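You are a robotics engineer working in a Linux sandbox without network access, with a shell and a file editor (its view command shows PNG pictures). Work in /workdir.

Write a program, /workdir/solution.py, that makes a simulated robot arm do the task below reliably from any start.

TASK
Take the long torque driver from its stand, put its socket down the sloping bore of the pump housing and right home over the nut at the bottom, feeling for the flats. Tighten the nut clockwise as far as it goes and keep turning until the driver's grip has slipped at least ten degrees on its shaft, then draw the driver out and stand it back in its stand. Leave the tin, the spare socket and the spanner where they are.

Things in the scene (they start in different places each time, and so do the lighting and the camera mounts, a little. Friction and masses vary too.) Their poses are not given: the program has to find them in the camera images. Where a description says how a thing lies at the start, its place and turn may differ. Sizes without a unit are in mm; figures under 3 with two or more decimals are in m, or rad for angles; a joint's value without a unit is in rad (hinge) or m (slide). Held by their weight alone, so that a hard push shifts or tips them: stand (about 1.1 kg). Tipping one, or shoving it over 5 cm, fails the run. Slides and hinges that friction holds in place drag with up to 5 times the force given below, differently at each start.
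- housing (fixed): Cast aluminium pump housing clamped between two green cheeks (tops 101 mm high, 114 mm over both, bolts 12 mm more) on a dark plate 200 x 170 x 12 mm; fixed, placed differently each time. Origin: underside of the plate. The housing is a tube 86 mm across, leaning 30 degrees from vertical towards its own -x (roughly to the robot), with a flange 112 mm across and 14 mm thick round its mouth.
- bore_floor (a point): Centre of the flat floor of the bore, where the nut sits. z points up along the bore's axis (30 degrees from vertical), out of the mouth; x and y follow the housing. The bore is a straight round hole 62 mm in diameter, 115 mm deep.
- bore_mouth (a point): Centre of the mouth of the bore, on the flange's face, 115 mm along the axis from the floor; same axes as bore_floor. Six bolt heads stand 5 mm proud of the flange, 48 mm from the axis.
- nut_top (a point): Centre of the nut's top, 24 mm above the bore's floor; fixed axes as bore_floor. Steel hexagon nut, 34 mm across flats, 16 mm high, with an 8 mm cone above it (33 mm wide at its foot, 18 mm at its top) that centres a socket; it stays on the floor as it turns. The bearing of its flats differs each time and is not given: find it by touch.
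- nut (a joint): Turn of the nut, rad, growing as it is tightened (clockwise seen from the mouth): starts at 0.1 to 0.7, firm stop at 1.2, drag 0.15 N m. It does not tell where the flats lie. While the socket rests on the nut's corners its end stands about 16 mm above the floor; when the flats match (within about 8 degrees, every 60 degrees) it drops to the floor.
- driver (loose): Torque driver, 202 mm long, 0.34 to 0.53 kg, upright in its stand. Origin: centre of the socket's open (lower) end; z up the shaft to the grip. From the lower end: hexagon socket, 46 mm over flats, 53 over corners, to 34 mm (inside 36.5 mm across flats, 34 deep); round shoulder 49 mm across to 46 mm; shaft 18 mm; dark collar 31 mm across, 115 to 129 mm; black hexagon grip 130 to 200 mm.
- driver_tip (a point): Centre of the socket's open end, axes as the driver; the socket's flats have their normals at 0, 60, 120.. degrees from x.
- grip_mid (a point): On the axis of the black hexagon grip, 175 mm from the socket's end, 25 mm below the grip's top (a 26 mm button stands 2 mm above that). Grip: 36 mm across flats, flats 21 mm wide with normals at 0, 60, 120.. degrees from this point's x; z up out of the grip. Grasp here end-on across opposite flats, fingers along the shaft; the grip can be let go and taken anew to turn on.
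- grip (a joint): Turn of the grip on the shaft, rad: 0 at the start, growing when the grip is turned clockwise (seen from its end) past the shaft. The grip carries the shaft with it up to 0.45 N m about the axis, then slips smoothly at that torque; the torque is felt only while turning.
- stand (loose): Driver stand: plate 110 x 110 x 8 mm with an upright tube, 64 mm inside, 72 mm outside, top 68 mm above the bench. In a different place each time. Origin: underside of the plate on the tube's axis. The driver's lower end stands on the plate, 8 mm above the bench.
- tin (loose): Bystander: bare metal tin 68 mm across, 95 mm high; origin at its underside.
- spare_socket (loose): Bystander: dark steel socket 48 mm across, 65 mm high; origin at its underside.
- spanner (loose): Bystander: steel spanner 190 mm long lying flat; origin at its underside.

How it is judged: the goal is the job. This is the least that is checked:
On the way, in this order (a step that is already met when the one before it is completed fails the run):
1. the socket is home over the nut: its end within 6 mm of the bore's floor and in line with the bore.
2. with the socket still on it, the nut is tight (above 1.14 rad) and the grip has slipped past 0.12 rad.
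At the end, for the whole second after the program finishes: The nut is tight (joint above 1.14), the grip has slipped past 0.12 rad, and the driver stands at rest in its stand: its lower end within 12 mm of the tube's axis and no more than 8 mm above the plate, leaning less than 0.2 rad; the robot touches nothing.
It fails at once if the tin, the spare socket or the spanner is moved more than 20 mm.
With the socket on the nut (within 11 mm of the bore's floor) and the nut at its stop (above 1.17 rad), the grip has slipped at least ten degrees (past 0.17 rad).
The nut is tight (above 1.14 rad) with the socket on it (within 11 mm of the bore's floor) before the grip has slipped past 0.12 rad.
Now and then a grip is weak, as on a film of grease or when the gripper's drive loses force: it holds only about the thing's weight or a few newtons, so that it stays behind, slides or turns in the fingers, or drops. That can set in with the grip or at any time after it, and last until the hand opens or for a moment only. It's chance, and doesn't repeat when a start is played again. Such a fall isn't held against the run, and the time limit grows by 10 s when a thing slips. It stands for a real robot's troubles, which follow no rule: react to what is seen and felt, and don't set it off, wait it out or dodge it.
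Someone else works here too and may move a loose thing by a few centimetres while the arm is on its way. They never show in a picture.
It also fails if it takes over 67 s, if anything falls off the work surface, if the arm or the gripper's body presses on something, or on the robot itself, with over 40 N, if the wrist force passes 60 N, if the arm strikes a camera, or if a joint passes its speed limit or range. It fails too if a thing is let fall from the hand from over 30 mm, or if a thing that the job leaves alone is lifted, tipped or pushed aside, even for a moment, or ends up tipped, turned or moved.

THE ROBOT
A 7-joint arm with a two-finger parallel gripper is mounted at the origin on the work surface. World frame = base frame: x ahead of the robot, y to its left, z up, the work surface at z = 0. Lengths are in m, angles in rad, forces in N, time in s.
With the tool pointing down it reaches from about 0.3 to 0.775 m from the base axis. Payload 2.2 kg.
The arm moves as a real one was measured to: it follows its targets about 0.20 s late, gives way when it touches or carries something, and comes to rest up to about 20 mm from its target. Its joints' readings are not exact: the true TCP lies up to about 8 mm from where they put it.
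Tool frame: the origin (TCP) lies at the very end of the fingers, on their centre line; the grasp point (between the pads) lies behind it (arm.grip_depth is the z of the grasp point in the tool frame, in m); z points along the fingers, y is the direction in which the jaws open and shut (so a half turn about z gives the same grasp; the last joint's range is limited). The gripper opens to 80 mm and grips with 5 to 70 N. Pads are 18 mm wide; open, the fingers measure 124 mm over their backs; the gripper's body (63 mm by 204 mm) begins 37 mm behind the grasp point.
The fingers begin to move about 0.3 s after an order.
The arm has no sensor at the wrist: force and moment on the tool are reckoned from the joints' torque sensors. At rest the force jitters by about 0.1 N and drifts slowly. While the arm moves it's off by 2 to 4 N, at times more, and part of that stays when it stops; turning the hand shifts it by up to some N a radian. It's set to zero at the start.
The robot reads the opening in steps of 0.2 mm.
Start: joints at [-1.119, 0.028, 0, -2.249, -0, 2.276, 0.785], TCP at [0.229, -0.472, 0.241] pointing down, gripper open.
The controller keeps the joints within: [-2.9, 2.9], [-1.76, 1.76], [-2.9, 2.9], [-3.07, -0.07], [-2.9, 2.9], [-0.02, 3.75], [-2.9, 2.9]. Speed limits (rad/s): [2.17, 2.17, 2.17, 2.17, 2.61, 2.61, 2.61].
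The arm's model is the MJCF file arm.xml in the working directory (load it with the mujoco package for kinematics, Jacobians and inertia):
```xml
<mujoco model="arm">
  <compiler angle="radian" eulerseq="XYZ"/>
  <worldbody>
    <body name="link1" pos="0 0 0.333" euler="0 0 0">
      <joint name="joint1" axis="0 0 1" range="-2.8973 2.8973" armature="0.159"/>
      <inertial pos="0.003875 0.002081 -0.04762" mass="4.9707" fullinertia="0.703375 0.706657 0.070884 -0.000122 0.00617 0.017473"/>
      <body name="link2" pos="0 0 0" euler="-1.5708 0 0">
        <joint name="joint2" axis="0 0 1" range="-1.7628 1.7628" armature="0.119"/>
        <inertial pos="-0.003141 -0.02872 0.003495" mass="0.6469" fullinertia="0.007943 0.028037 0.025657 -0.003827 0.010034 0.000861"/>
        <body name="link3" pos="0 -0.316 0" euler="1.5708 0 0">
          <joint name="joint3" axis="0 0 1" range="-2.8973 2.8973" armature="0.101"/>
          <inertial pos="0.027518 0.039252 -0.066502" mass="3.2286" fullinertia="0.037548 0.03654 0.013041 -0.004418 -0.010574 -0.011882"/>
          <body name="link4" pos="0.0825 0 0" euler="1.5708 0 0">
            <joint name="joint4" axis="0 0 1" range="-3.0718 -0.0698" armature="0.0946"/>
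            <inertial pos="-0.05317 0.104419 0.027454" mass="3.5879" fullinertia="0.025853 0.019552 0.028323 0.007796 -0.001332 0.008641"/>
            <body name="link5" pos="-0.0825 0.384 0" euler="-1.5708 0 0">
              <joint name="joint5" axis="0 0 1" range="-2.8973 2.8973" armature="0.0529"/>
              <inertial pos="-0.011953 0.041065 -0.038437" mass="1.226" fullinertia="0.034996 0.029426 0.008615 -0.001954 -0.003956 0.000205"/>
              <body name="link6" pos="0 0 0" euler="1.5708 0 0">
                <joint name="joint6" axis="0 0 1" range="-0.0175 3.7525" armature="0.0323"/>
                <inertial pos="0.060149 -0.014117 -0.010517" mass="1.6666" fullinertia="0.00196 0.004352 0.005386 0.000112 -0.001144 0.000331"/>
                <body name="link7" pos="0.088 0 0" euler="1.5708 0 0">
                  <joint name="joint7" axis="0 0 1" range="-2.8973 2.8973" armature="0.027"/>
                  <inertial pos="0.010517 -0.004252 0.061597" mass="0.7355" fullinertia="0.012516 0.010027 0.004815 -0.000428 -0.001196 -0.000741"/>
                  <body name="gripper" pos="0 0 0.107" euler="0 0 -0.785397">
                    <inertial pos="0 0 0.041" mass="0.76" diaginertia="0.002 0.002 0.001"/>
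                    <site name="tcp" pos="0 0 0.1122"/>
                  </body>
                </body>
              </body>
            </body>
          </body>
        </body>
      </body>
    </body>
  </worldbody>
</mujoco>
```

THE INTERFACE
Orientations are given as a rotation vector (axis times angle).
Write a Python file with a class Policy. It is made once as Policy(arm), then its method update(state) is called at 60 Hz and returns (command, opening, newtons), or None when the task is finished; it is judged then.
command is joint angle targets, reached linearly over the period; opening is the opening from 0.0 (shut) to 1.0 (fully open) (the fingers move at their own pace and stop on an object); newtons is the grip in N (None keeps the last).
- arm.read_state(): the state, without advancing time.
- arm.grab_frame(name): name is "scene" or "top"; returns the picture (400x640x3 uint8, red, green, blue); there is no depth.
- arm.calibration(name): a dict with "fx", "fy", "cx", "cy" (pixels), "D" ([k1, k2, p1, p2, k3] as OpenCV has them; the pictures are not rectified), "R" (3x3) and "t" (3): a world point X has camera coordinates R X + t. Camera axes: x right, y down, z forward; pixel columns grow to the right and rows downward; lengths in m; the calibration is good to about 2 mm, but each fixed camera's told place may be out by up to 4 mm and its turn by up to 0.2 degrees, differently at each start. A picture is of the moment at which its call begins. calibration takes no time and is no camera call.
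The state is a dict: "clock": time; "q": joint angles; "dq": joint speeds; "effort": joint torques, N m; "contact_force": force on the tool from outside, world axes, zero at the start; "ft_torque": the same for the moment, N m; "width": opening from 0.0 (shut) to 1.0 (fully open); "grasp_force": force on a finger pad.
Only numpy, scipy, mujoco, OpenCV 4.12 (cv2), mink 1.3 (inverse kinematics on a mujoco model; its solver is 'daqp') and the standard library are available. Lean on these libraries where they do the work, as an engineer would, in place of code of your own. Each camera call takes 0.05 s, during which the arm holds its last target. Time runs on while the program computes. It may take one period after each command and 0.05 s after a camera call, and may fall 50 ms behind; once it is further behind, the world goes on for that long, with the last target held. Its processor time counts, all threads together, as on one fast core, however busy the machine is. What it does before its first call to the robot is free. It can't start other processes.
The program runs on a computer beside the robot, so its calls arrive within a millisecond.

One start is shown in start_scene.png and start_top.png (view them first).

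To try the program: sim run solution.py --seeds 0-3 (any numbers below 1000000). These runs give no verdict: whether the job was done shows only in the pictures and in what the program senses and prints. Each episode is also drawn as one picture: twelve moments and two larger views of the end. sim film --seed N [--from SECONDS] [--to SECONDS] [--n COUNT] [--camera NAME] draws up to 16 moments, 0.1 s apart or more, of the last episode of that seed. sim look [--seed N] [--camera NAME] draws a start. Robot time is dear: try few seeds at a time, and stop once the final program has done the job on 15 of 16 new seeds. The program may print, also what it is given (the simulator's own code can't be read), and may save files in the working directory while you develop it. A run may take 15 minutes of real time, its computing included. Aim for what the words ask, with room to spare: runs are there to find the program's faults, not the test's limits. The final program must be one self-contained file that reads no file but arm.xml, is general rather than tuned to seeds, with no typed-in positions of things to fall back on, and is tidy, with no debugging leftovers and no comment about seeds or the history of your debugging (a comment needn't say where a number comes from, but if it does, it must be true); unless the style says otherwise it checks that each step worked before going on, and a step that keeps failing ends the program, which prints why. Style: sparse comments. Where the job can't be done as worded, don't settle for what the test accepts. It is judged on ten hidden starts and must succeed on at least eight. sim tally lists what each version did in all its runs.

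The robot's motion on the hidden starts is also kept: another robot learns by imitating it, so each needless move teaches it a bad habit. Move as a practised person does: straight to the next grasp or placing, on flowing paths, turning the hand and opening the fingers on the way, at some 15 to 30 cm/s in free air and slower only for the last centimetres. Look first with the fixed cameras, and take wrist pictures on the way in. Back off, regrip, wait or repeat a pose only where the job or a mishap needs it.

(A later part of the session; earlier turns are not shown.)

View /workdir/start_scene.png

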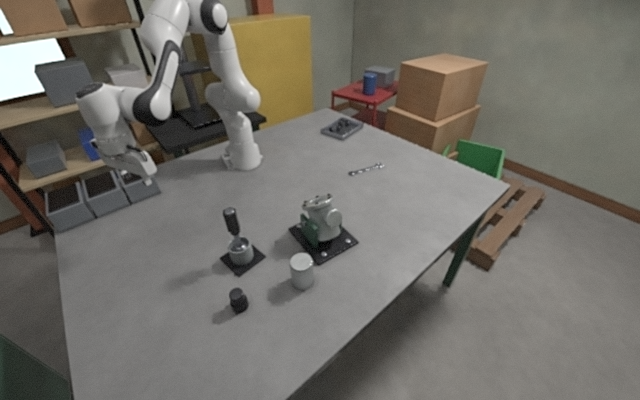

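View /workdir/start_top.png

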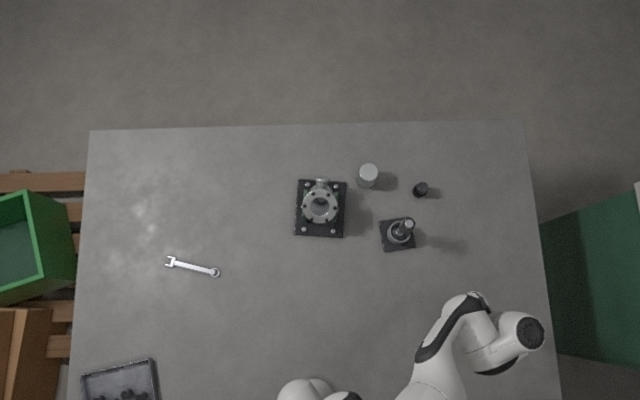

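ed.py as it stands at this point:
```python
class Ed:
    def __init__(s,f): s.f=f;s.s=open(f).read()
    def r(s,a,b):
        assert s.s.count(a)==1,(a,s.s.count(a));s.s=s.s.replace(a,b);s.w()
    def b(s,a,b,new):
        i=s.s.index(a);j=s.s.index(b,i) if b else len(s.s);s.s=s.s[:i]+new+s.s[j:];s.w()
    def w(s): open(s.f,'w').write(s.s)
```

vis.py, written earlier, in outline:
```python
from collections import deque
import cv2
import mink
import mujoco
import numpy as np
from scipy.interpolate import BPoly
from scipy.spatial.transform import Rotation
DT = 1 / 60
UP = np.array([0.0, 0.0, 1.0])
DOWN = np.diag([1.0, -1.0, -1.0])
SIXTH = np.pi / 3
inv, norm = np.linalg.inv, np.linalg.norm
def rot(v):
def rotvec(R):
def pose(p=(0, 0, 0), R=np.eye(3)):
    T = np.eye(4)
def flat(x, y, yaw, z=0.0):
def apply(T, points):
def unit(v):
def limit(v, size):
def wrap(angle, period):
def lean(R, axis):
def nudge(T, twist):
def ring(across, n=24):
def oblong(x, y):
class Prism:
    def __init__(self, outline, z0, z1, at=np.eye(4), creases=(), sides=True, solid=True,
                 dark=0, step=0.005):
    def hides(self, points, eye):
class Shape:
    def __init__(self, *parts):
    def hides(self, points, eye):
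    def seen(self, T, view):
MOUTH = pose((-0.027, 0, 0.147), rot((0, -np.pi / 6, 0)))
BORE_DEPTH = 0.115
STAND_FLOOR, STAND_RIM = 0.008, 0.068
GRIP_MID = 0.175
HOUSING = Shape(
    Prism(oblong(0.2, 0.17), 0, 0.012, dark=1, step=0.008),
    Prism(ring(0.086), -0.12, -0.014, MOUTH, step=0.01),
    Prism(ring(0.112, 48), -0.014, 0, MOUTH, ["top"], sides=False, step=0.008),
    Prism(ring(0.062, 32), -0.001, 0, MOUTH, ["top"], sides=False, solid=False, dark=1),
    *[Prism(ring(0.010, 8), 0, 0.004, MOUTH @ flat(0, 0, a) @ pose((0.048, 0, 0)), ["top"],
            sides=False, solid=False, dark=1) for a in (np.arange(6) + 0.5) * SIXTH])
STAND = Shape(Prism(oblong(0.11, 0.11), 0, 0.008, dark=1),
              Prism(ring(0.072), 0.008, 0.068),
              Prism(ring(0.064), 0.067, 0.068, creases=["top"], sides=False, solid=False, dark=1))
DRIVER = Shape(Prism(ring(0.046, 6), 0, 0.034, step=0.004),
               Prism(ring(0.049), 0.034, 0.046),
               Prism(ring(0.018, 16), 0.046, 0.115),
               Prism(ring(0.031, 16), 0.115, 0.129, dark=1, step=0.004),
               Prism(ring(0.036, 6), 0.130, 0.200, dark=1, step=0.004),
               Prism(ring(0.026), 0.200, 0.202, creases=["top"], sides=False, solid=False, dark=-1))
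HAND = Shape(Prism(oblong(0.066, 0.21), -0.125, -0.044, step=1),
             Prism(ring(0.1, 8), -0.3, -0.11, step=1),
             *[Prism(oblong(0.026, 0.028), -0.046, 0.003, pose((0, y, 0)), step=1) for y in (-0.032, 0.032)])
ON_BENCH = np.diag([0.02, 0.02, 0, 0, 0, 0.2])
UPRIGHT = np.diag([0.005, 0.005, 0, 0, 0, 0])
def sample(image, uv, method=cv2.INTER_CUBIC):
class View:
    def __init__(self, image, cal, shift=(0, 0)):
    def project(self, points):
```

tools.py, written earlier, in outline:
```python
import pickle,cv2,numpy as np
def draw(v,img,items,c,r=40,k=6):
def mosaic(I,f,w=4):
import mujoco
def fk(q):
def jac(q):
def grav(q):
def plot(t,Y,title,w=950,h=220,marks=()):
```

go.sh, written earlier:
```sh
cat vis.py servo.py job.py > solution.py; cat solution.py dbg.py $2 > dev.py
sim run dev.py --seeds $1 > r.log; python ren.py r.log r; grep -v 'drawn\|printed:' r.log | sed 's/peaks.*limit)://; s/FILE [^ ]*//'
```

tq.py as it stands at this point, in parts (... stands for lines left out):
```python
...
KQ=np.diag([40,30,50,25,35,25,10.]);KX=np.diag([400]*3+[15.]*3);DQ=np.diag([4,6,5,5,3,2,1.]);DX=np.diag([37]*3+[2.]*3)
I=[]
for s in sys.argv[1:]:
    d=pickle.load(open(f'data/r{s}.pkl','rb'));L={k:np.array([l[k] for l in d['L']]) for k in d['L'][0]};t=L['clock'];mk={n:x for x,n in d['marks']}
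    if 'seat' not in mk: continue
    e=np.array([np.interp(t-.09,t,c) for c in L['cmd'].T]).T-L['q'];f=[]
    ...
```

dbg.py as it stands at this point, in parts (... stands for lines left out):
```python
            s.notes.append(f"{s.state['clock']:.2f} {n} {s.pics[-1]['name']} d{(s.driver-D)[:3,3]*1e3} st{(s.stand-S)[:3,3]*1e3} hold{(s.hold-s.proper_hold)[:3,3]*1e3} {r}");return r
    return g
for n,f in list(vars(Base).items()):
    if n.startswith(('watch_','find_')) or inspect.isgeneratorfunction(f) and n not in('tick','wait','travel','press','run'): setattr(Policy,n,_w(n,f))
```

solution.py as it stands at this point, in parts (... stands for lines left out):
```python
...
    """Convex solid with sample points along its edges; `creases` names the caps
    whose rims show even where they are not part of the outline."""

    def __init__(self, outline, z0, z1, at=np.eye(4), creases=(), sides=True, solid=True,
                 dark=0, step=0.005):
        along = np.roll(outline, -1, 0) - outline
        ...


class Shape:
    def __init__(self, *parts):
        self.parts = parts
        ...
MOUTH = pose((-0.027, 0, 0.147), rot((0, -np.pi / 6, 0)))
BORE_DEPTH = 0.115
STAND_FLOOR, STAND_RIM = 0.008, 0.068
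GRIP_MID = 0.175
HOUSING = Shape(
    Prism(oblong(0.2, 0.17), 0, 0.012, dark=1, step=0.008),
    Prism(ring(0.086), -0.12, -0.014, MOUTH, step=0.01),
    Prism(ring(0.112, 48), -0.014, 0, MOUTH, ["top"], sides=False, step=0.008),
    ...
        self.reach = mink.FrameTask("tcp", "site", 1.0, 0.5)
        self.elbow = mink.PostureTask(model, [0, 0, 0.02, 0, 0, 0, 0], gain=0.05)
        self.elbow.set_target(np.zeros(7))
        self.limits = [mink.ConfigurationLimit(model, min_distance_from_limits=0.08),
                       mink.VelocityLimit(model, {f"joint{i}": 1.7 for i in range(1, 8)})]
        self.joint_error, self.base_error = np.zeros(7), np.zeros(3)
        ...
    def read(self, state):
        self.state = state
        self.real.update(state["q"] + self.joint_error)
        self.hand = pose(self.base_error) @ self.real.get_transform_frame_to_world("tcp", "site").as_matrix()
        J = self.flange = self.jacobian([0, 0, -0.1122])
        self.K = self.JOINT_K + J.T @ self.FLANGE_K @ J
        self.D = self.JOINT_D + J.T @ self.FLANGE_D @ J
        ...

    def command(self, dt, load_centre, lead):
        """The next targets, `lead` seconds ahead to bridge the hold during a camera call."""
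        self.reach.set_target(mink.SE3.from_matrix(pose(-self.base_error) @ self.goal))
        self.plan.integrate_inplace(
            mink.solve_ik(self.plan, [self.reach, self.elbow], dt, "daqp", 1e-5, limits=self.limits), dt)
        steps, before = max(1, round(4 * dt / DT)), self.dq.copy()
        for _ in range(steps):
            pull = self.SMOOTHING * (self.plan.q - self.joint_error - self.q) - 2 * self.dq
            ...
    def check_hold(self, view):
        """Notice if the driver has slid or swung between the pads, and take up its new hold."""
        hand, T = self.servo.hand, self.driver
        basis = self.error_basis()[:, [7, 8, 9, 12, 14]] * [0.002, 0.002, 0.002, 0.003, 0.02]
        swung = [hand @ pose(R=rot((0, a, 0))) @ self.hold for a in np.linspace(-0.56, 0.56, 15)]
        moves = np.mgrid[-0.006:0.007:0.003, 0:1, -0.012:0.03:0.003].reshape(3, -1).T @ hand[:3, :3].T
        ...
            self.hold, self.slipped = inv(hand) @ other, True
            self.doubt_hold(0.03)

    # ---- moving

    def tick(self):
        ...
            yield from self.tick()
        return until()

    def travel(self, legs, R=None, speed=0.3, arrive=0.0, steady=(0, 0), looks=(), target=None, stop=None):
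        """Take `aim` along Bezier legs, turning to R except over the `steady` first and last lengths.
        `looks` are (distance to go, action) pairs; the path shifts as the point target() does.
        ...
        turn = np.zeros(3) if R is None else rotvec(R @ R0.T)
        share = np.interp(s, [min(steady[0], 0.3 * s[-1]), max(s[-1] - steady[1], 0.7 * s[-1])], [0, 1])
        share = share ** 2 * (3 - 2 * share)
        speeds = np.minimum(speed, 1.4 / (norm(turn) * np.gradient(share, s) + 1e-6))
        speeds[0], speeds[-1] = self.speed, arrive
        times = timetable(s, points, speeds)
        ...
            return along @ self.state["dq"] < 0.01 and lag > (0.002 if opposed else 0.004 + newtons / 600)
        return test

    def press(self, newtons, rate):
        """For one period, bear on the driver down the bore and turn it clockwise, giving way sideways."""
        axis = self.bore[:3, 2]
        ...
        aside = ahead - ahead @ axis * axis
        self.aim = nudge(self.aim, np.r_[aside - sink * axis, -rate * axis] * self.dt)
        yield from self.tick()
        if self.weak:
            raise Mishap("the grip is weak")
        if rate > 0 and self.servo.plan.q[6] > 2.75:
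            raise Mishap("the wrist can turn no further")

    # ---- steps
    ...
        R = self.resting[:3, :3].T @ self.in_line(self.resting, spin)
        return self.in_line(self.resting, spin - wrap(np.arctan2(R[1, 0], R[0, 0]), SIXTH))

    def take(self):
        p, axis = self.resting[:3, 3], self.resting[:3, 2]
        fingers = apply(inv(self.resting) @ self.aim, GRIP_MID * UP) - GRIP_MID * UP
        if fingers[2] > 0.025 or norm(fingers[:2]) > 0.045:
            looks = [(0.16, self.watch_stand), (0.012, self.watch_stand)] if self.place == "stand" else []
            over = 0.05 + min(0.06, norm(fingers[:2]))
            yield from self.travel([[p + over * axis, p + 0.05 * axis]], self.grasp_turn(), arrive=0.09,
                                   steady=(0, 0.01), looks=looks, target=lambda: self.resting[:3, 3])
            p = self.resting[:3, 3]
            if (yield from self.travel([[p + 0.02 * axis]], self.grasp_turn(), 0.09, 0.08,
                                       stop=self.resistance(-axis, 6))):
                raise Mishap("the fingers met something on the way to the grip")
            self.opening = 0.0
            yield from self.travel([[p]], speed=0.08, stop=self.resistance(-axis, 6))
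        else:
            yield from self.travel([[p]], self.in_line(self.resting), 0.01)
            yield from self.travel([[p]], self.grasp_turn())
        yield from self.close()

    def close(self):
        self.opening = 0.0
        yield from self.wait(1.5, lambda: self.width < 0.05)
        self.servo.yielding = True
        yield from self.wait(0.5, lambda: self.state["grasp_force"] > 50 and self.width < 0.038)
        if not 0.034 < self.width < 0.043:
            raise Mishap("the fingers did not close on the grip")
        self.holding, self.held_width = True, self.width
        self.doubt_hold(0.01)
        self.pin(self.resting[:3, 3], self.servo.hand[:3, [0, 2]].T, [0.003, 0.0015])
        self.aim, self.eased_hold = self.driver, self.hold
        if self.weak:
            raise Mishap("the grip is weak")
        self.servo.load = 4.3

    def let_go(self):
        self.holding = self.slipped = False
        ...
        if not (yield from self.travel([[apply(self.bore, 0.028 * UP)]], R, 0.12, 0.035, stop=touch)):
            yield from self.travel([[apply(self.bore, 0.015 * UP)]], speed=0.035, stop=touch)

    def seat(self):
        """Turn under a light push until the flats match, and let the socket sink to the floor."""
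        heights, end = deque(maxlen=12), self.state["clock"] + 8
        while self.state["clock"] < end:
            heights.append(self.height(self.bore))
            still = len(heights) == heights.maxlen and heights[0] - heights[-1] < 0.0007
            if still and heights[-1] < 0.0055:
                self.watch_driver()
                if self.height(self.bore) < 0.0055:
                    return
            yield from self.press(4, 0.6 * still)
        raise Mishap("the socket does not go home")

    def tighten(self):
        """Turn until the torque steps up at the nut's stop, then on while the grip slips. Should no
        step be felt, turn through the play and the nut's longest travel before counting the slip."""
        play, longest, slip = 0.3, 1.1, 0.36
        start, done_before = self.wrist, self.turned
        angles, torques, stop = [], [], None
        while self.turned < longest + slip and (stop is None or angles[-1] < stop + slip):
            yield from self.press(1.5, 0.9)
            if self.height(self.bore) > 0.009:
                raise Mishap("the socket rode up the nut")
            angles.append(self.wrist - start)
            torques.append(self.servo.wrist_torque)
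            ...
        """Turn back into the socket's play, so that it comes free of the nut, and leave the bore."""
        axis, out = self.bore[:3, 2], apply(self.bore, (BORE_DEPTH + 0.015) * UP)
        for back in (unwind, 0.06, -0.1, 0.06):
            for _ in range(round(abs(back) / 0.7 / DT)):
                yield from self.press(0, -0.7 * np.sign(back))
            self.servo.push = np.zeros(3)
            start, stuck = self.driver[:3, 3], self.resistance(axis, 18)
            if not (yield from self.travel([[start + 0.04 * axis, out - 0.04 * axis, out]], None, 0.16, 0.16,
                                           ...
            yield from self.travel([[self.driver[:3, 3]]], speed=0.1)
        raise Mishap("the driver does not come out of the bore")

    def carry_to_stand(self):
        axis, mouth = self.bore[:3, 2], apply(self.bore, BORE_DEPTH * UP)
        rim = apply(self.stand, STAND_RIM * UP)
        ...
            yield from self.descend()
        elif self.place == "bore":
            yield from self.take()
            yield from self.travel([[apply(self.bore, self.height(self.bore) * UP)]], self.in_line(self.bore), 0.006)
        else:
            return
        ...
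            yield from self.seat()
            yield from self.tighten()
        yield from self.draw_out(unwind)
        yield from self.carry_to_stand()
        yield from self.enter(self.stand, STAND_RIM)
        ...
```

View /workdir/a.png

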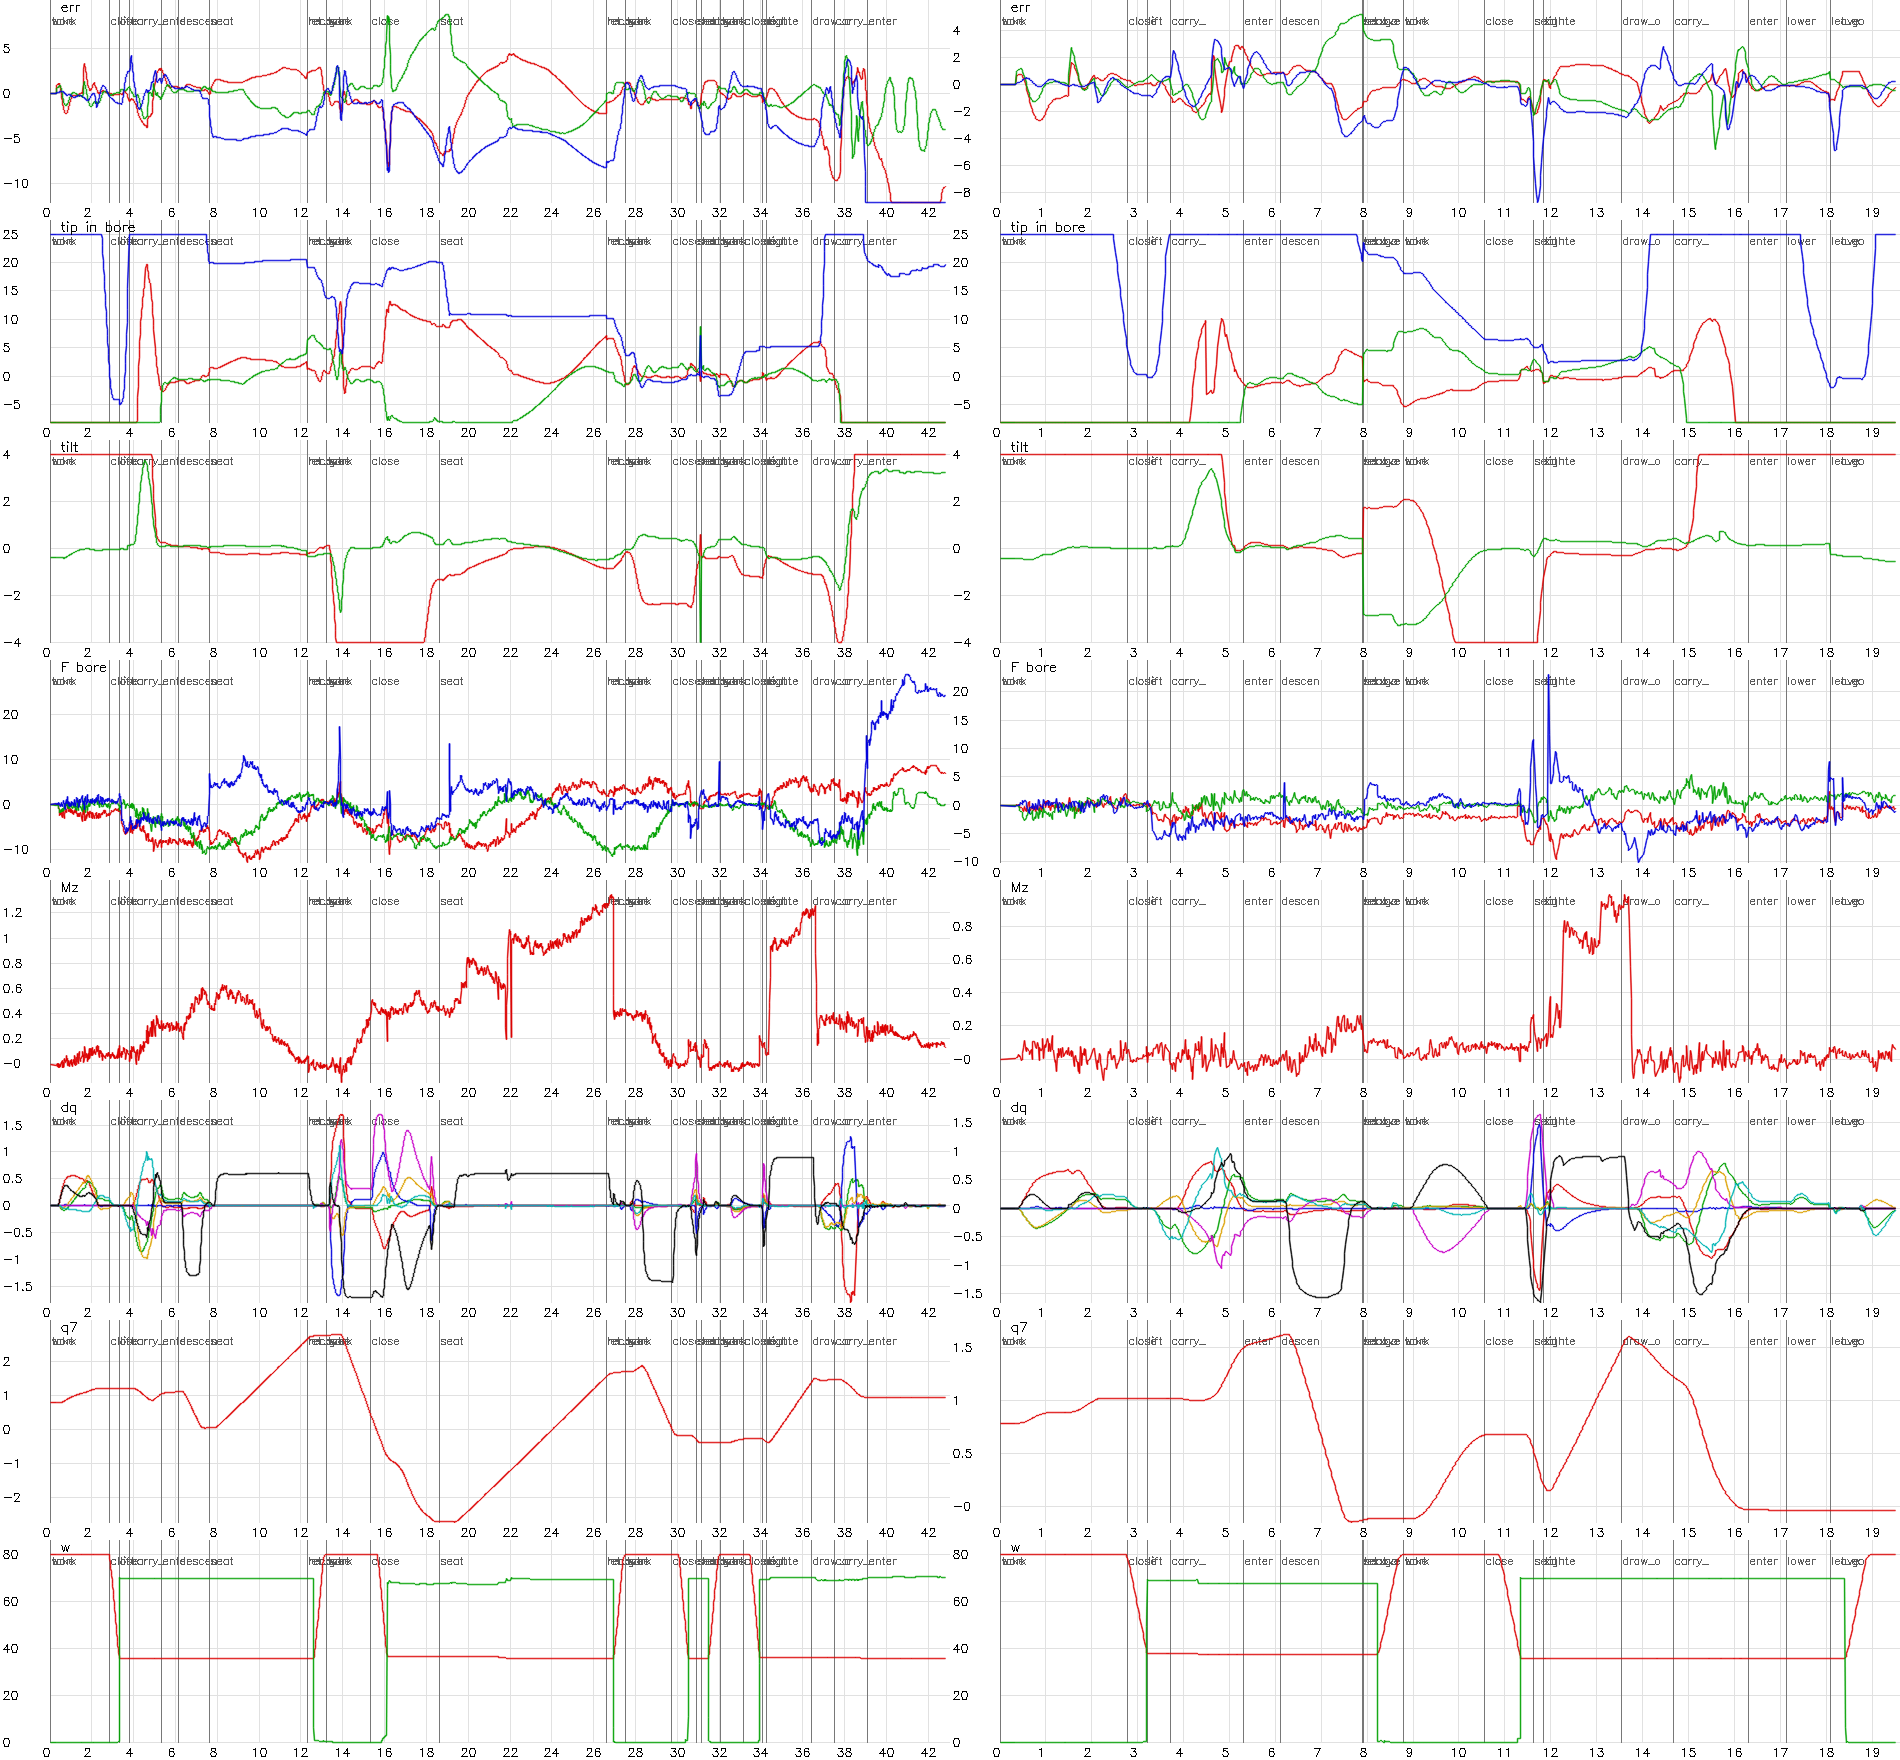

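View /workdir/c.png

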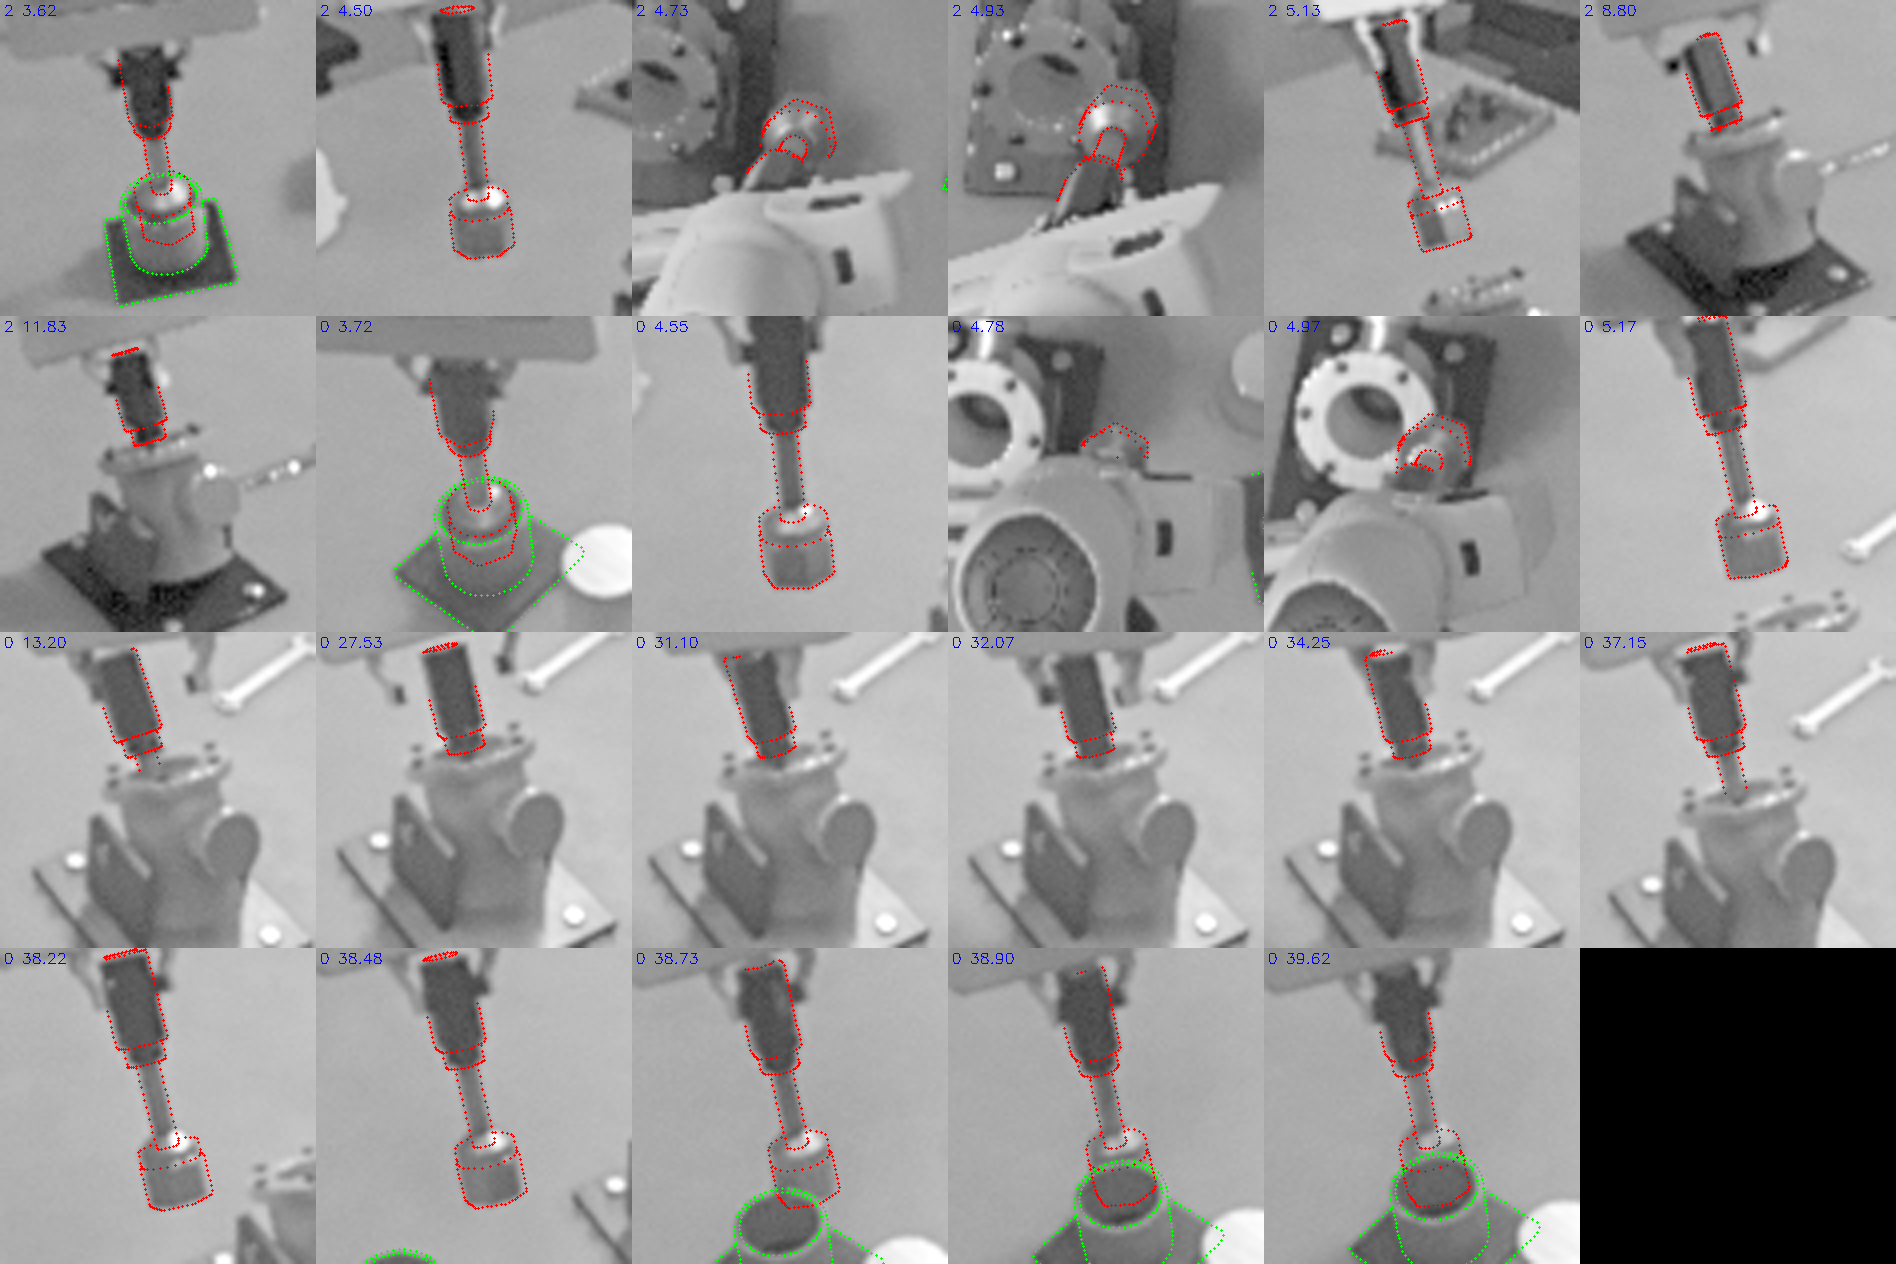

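```bash
cd /workdir; python - <<'E'
from ed import Ed
e=Ed('servo.py')
e.b('    def __init__','        self.limits','''    REACH = pose((0, 0, 0.166))

    def __init__(self, model, state):
        # The wrist is nearly straight in the bore. Steering a point at the socket's end lets
        # a little tilt be traded against large swings of joint 5.
        model.site("tcp").pos += self.REACH[:3, 3]
        self.model = model
        self.plan, self.real = mink.Configuration(model), mink.Configuration(model)
        self.reach = mink.FrameTask("tcp", "site", 1.0, 0.1)
        self.tasks = [self.reach, mink.PostureTask(model, [0, 0, 0.08, 0, 0, 0, 0], gain=0.05),
                      mink.PostureTask(model, [0, 0, 0, 0, 0.008, 0, 0], gain=0.3)]
        for task in self.tasks[1:]:
            task.set_target(np.zeros(7))
''')
e.r('22.0, 3.6\n\n','22.0, 3.6\n')
e.r('''        self.hand = pose(self.base_error) @ self.real.get_transform_frame_to_world("tcp", "site").as_matrix()
''','''        site = self.real.get_transform_frame_to_world("tcp", "site").as_matrix()
        self.hand = pose(self.base_error) @ site @ inv(self.REACH)
''')
e.r('@ self.goal))','@ self.goal @ self.REACH))')
e.r('''(
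            mink.solve_ik(self.plan, [self.reach, self.elbow],''','(mink.solve_ik(self.plan, self.tasks,')
e=Ed('job.py')
e.b('        basis = self.error_basis()[:, [7','    # ---- moving','''        basis = self.error_basis()[:, [7, 8, 9, 13, 14]] * [0.003, 0.003, 0.003, 0.005, 0.015]
        swung = [hand @ pose(R=rot((0, a, 0))) @ self.hold for a in np.linspace(-0.56, 0.56, 15)]
        moves = np.mgrid[-0.006:0.007:0.003, 0:1, -0.012:0.03:0.003].reshape(3, -1).T @ hand[:3, :3].T
        same, other = (fit(DRIVER, S, [view], basis, 0, (2, 1))[0] for S in (T, search(DRIVER, swung, moves, [view])))
        if support(DRIVER, other, [view]) < max(0.4, support(DRIVER, same, [view]) + 0.08):
            other = same
        if norm(view.project(other[:3, 3]) - view.project(T[:3, 3])) > 2:
            self.hold, self.slipped = inv(hand) @ other, True
            self.doubt_hold(0.03)

''')
e.r('''target=None, stop=None):''','''target=None, stop=None,
               turn_rate=1.4):''')
e.r('1.4 / (norm','turn_rate / (norm')
e.b('    def press(','    def take(','''    def press(self, newtons, rate, stir=(0, 0, 0)):
        """For one period, bear on the driver down the bore and turn it clockwise, giving way sideways."""
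        axis = self.bore[:3, 2]
        self.servo.push += limit(-newtons * axis - self.servo.push, 30 * self.dt)
        ahead = (self.driver - self.aim)[:3, 3]
        sink = np.clip(10 * (0.001 * newtons + 0.001 - ahead @ axis), -0.01, 0.025)
        aside = ahead - ahead @ axis * axis + self.bore[:3, :3] @ stir
        self.aim = nudge(self.aim, np.r_[aside - sink * axis, -rate * axis] * self.dt)
        yield from self.tick()
        if rate > 0 and self.servo.plan.q[6] > 2.72:
            raise Mishap("the wrist can turn no further")

    def turn_back(self, angle, newtons):
        for _ in range(round(abs(angle) / 0.7 / DT)):
            yield from self.press(newtons, -0.7 * np.sign(angle))

    # ---- steps

    def grasp_pose(self):
        """Aim for the open hand: on the grip, facing a pair of flats that leaves the wrist room to turn."""
        mid, here = apply(self.resting, GRIP_MID * UP), apply(self.aim, GRIP_MID * UP)
        wrist = self.servo.plan.q[6] + np.arctan2(mid[1], mid[0]) - np.arctan2(here[1], here[0])
        most = 2.1 if self.tight else 0.8 if self.place == "stand" else 0.2 + self.turned
        spin = np.clip(wrist - np.clip(wrist, -0.5, most), -2.5, 2.5)
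        R = self.resting[:3, :3].T @ self.in_line(self.resting, spin)
        R = self.in_line(self.resting, spin - wrap(np.arctan2(R[1, 0], R[0, 0]), SIXTH))
        if self.place == "bore":
            upright = lean(R, self.bore[:3, 2])
            R = rot(upright - limit(upright, 0.06)) @ R
        return pose(mid - GRIP_MID * R[:, 2], R)

''')
e.b('    def take(','    def close(','''    def take(self):
        G = self.grasp_pose()
        p, axis = G[:3, 3], G[:3, 2]
        fingers = apply(inv(G) @ self.aim, GRIP_MID * UP) - GRIP_MID * UP
        if fingers[2] > 0.025 or norm(fingers[:2]) > 0.045:
            looks = [(0.16, self.watch_stand), (0.012, self.watch_stand)] if self.place == "stand" else []
            over, before = 0.05 + min(0.06, norm(fingers[:2])), self.resting
            yield from self.travel([[p + over * axis, p + 0.05 * axis]], G[:3, :3], arrive=0.09,
                                   steady=(0, 0.01), looks=looks, target=lambda: self.resting[:3, 3])
            moved = self.resting @ inv(before)
            p = apply(moved, p)
            R = rot(UP * wrap(np.arctan2(moved[1, 0], moved[0, 0]), SIXTH)) @ G[:3, :3]
            touch = self.resistance(-axis, 6)
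            if (yield from self.travel([[p + 0.01 * axis]], R, 0.09, 0.06, stop=touch)):
                yield from self.travel([[p + 0.06 * axis]])
                raise Mishap("the fingers met something on the way to the grip")
            self.opening = 0.0
            yield from self.travel([[p]], speed=0.06, stop=touch)
        else:
            upright = rot(lean(G, self.aim[:3, 2])) @ G[:3, :3]
            yield from self.travel([[p + GRIP_MID * (axis - upright[:, 2])]], upright, 0.06, steady=(0.01, 0))
            yield from self.travel([[p]], G[:3, :3], turn_rate=0.2)
        yield from self.close()

''')
e.r('''        self.doubt_hold(0.01)
''','''        askew = lean(self.driver, self.resting[:3, 2]) @ self.servo.hand[:3, 1]
        mid = self.arm.grip_depth * UP
        self.hold = pose(mid, rot((0, askew, 0))) @ pose(-mid) @ self.hold
        self.doubt_hold(0.01 if self.place == "stand" else 0.025)
''')
e.r('''        self.servo.load = 4.3
''','''        self.servo.load, self.slipped = 4.3, abs(askew) > 0.04 and not self.tight
''')
e.b('    def seat(','    def tighten(','''    def seat(self):
        """Turn under a light push until the flats match, and let the socket sink to the floor.
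        A slight stirring keeps it from riding on the ledge round the nut's cone."""
        heights, turning, end = deque(maxlen=12), 0.0, self.state["clock"] + 8
        while self.state["clock"] < end:
            heights.append(self.height(self.bore))
            if len(heights) < heights.maxlen or heights[0] - heights[-1] > 0.001:
                yield from self.press(4, 0)
            elif heights[-1] < HOME:
                self.watch_driver()
                if self.height(self.bore) < HOME:
                    return
            elif self.servo.wrist_torque > Servo.FRICTION[6] + 0.3 and heights[-1] < 0.015:
                yield from self.turn_back(0.16, 8)
                heights.clear()
            else:
                turning += self.dt
                yield from self.press(5, 0.55, 0.01 * (rot(11.5 * turning * UP) + rot(-7.5 * turning * UP))[:, 0])
        raise Mishap("the socket does not go home")

''')
e.r('''            if self.height(self.bore) > 0.009:
''','''            if self.weak:
                raise Mishap("the grip is weak")
            if self.height(self.bore) > floor + 0.003:
''')
e.r('start, done_before = self.wrist, self.turned','start, floor, done_before = self.wrist, self.height(self.bore), self.turned')
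e.r('''            for _ in range(round(abs(back) / 0.7 / DT)):
                yield from self.press(0, -0.7 * np.sign(back))
''','''            yield from self.turn_back(back, 0)
''')
e.r('''[[apply(self.bore, self.height(self.bore) * UP)]], self.in_line(self.bore), 0.006)''','''[[self.aim[:3, 3]]], self.in_line(self.bore), turn_rate=0.2)''')
e=Ed('vis.py');e.r('GRIP_MID = 0.175\n','GRIP_MID = 0.175\nHOME = 0.008\n')
E
sed -i "s/'press','run')/'press','run','work','let_go')/" dbg.py
cat vis.py servo.py job.py > solution.py; cat > ik.py <<'E'
from solution import *
np.set_printoptions(precision=2,suppress=True,linewidth=200)
for x in(.48,.6,.7):
 for y in(0,.22):
  for yaw in(-.25,.1,.5):
    s=Servo(mujoco.MjModel.from_xml_path('arm.xml'),dict(q=np.array([0,0,0,-2.2,0,2.3,.8]),dq=np.zeros(7),clock=0));o=[]
    for z in(.05,-.115):
        s.goal=flat(x,y,yaw)@MOUTH@pose(UP*(z+.166),rot(UP*.4)@DOWN)
        for _ in range(100):s.command(DT,UP,0)
        T=s.plan.get_transform_frame_to_world("tcp", "site").as_matrix();o+=[s.plan.q[3:],np.degrees(norm(lean(T,s.goal[:3,2]))).round(1)]
    print(x,y,yaw,*o)
E
python ik.py
cat > st.py <<'E'
from vis import *;from tools import *;import sys
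np.set_printoptions(precision=1,suppress=True,linewidth=200,sign=' ',floatmode='fixed')
for s in sys.argv[1:]:
    d=pickle.load(open(f'data/r{s}.pkl','rb'));L={k:np.array([l[k] for l in d['L']]) for k in d['L'][0]};t=L['clock'];mk={n:np.searchsorted(t,x) for x,n in d['marks'][::-1]}
    p=apply(inv(d['bore']),L['driver'][:,:3,3])*1e3;ps=(L['driver']-d['stand'])[:,:3,3]*1e3
    try:
        i=mk['enter']+np.argmax(p[mk['enter']:,2]<117);j=mk['carry_to_stand']+np.argmax(ps[mk['carry_to_stand']:,2]<69)
        tilt=np.degrees(np.arccos(L['driver'][mk['tighten']:mk['draw_out'],:3,2]@d['bore'][:3,2])).max()
        print(s,'w%.1f'%(L['width'][i]*80),'mouth',p[i,:2],'home',p[mk['tighten']+30],'end',p[mk['draw_out']],'tilt%.1f'%tilt,'search%.2f turn%.2f'%tuple(np.diff(L['q'][[mk['seat'],mk['tighten'],mk['draw_out']],6])),'rim',ps[j,:2],'down',ps[mk['leave']-1],'final',(d['pics'][-1]['after']-d['stand'])[:2,3]*1e3)
    except Exception as e:print(s,repr(e))
E
sh go.sh 0-3 | tail -40; python tq.py 0 1 2 3; python st.py 0 1 2 3
```

View /workdir/b.png

```text
0.48 0 -0.25 [-2.98 -0.3   2.5   0.98] 0.1 [-2.81 -1.11  3.08  1.6 ] 1.0
0.48 0 0.1 [-2.99  0.15  2.51  0.12] 1.1 [-2.91  0.5   3.22 -0.11] 1.6
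0.48 0 0.5 [-2.86  0.49  2.38 -0.71] 0.1 [-2.76  1.12  2.88 -1.17] 0.5
0.48 0.22 -0.25 [-2.63 -0.59  2.33  1.77] 0.1 [-2.58 -1.02  2.73  2.06] 0.3
0.48 0.22 0.1 [-2.83 -0.4   2.57  1.16] 0.1 [-2.65 -1.1   3.    1.71] 0.7
0.48 0.22 0.5 [-2.91  0.1   2.66  0.21] 0.0 [-2.77  0.39  3.22  0.01] 1.4
0.6 0 -0.25 [-2.67 -0.36  2.69  1.01] 0.1 [-2.47 -0.89  3.03  1.43] 0.7
0.6 0 0.1 [-2.71  0.15  2.75  0.13] 0.1 [-2.53  0.54  3.14 -0.17] 0.8
0.6 0 0.5 [-2.55  0.55  2.53 -0.71] 0.1 [-2.41  0.98  2.85 -1.03] 0.4
0.6 0.22 -0.25 [-2.38 -0.6   2.45  1.62] 0.1 [-2.26 -0.9   2.75  1.84] 0.3
0.6 0.22 0.1 [-2.56 -0.37  2.7   1.01] 0.1 [-2.36 -0.78  3.01  1.34] 0.5
0.6 0.22 0.5 [-2.59  0.24  2.75  0.  ] 0.1 [-2.39  0.59  3.08 -0.28] 0.6
0.7 0 -0.25 [-2.37 -0.37  2.7   1.  ] 0.1 [-2.17 -0.6   2.96  1.19] 0.4
0.7 0 0.1 [-2.41  0.16  2.76  0.13] 0.1 [-2.21  0.3   3.05  0.02] 0.2
0.7 0 0.5 [-2.25  0.56  2.53 -0.68] 0.1 [-2.09  0.78  2.79 -0.84] 0.3
0.7 0.22 -0.25 [-2.1  -0.56  2.47  1.5 ] 0.1 [-1.95 -0.72  2.72  1.61] 0.2
0.7 0.22 0.1 [-2.28 -0.3   2.71  0.89] 0.1 [-2.06 -0.45  2.95  1.  ] 0.3
0.7 0.22 0.5 [-2.28  0.29  2.72 -0.1 ] 0.1 [-2.06  0.44  2.96 -0.21] 0.3
seed 0: ran (19.26 s, 0.26 s of it while the program computed)
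   {'wrist_N': 9.91, 'joint_speed': 0.5}
    Done: the nut is tight and the driver is back in its stand.
     take@0.0 close@2.9 lift@3.4 carry_to_bore@3.9 enter@5.5 descend@6.3 seat@7.7 tighten@10.1 draw_out@12.0 turn_back@12.0 carry_to_stand@13.1 enter@14.7 lower@15.5 leave@16.4
seed 1: ran (20.0 s, 0.28 s of it while the program computed)
   {'wrist_N': 11.23, 'joint_speed': 0.52}
    Done: the nut is tight and the driver is back in its stand.
     take@0.0 close@2.4 lift@3.0 carry_to_bore@3.5 enter@5.4 descend@6.2 seat@7.3 tighten@10.8 draw_out@12.4 turn_back@12.4 carry_to_stand@13.5 enter@15.5 lower@16.3 leave@17.2
seed 2: ran (18.95 s, 0.27 s of it while the program computed)
   {'wrist_N': 11.72, 'joint_speed': 0.59}
    Done: the nut is tight and the driver is back in its stand.
     take@0.0 close@2.8 lift@3.3 carry_to_bore@3.8 enter@5.4 descend@6.2 seat@7.9 turn_back@9.2 tighten@10.1 draw_out@11.6 turn_back@11.6 carry_to_stand@12.7 enter@14.3 lower@15.2 leave@16.1
seed 3: ran (18.51 s, 0.26 s of it while the program computed)
   {'wrist_N': 11.52, 'joint_speed': 0.45}
    Done: the nut is tight and the driver is back in its stand.
     take@0.0 close@2.4 lift@2.9 carry_to_bore@3.4 enter@5.1 descend@5.9 seat@7.0 tighten@9.1 draw_out@11.1 turn_back@11.1 carry_to_stand@12.2 enter@13.9 lower@14.7 leave@15.7
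4 run
0 [ 0.08  0.17 -0.01 -2.27 -0.6   2.9   0.17]
1 [ 0.12  0.06 -0.01 -2.41  0.71  2.88 -0.61]
2 [ 0.34 -0.1   0.02 -2.57 -0.85  2.83  0.25]
3 [ 0.2  -0.32 -0.   -2.89 -0.07  3.09  0.03]
0 w35.4 mouth [-1.1 -0.3] home [ 0.5  1.2  4.7] end [ 3.8  5.4  4.8] tilt0.4 search0.87 turn1.60 rim [ 0.2 -0.0] down [ 1.2 -1.0  9.7] final [-1.6  0.1]
1 w35.7 mouth [-0.7 -0.6] home [ 6.2 -1.5  5.6] end [ 7.7 -5.2  5.5] tilt0.6 search1.44 turn1.30 rim [ 0.3  0.5] down [ 0.8 -0.7 10.4] final [-6.7  3.8]
2 w37.2 mouth [-0.9 -0.9] home [ 3.2 -3.3  2.3] end [ 0.1 -1.5  2.5] tilt0.5 search0.30 turn1.14 rim [ 0.4  0.6] down [ 2.3  0.2  7.7] final [ 4.5 -0.3]
3 w36.3 mouth [-1.9  0.3] home [ 1.1  2.6  2.5] end [ 2.7  6.0  2.7] tilt0.4 search0.62 turn1.57 rim [ 0.1 -0.7] down [ 0.2 -1.5  7.2] final [ 2.5 -2.9]
```

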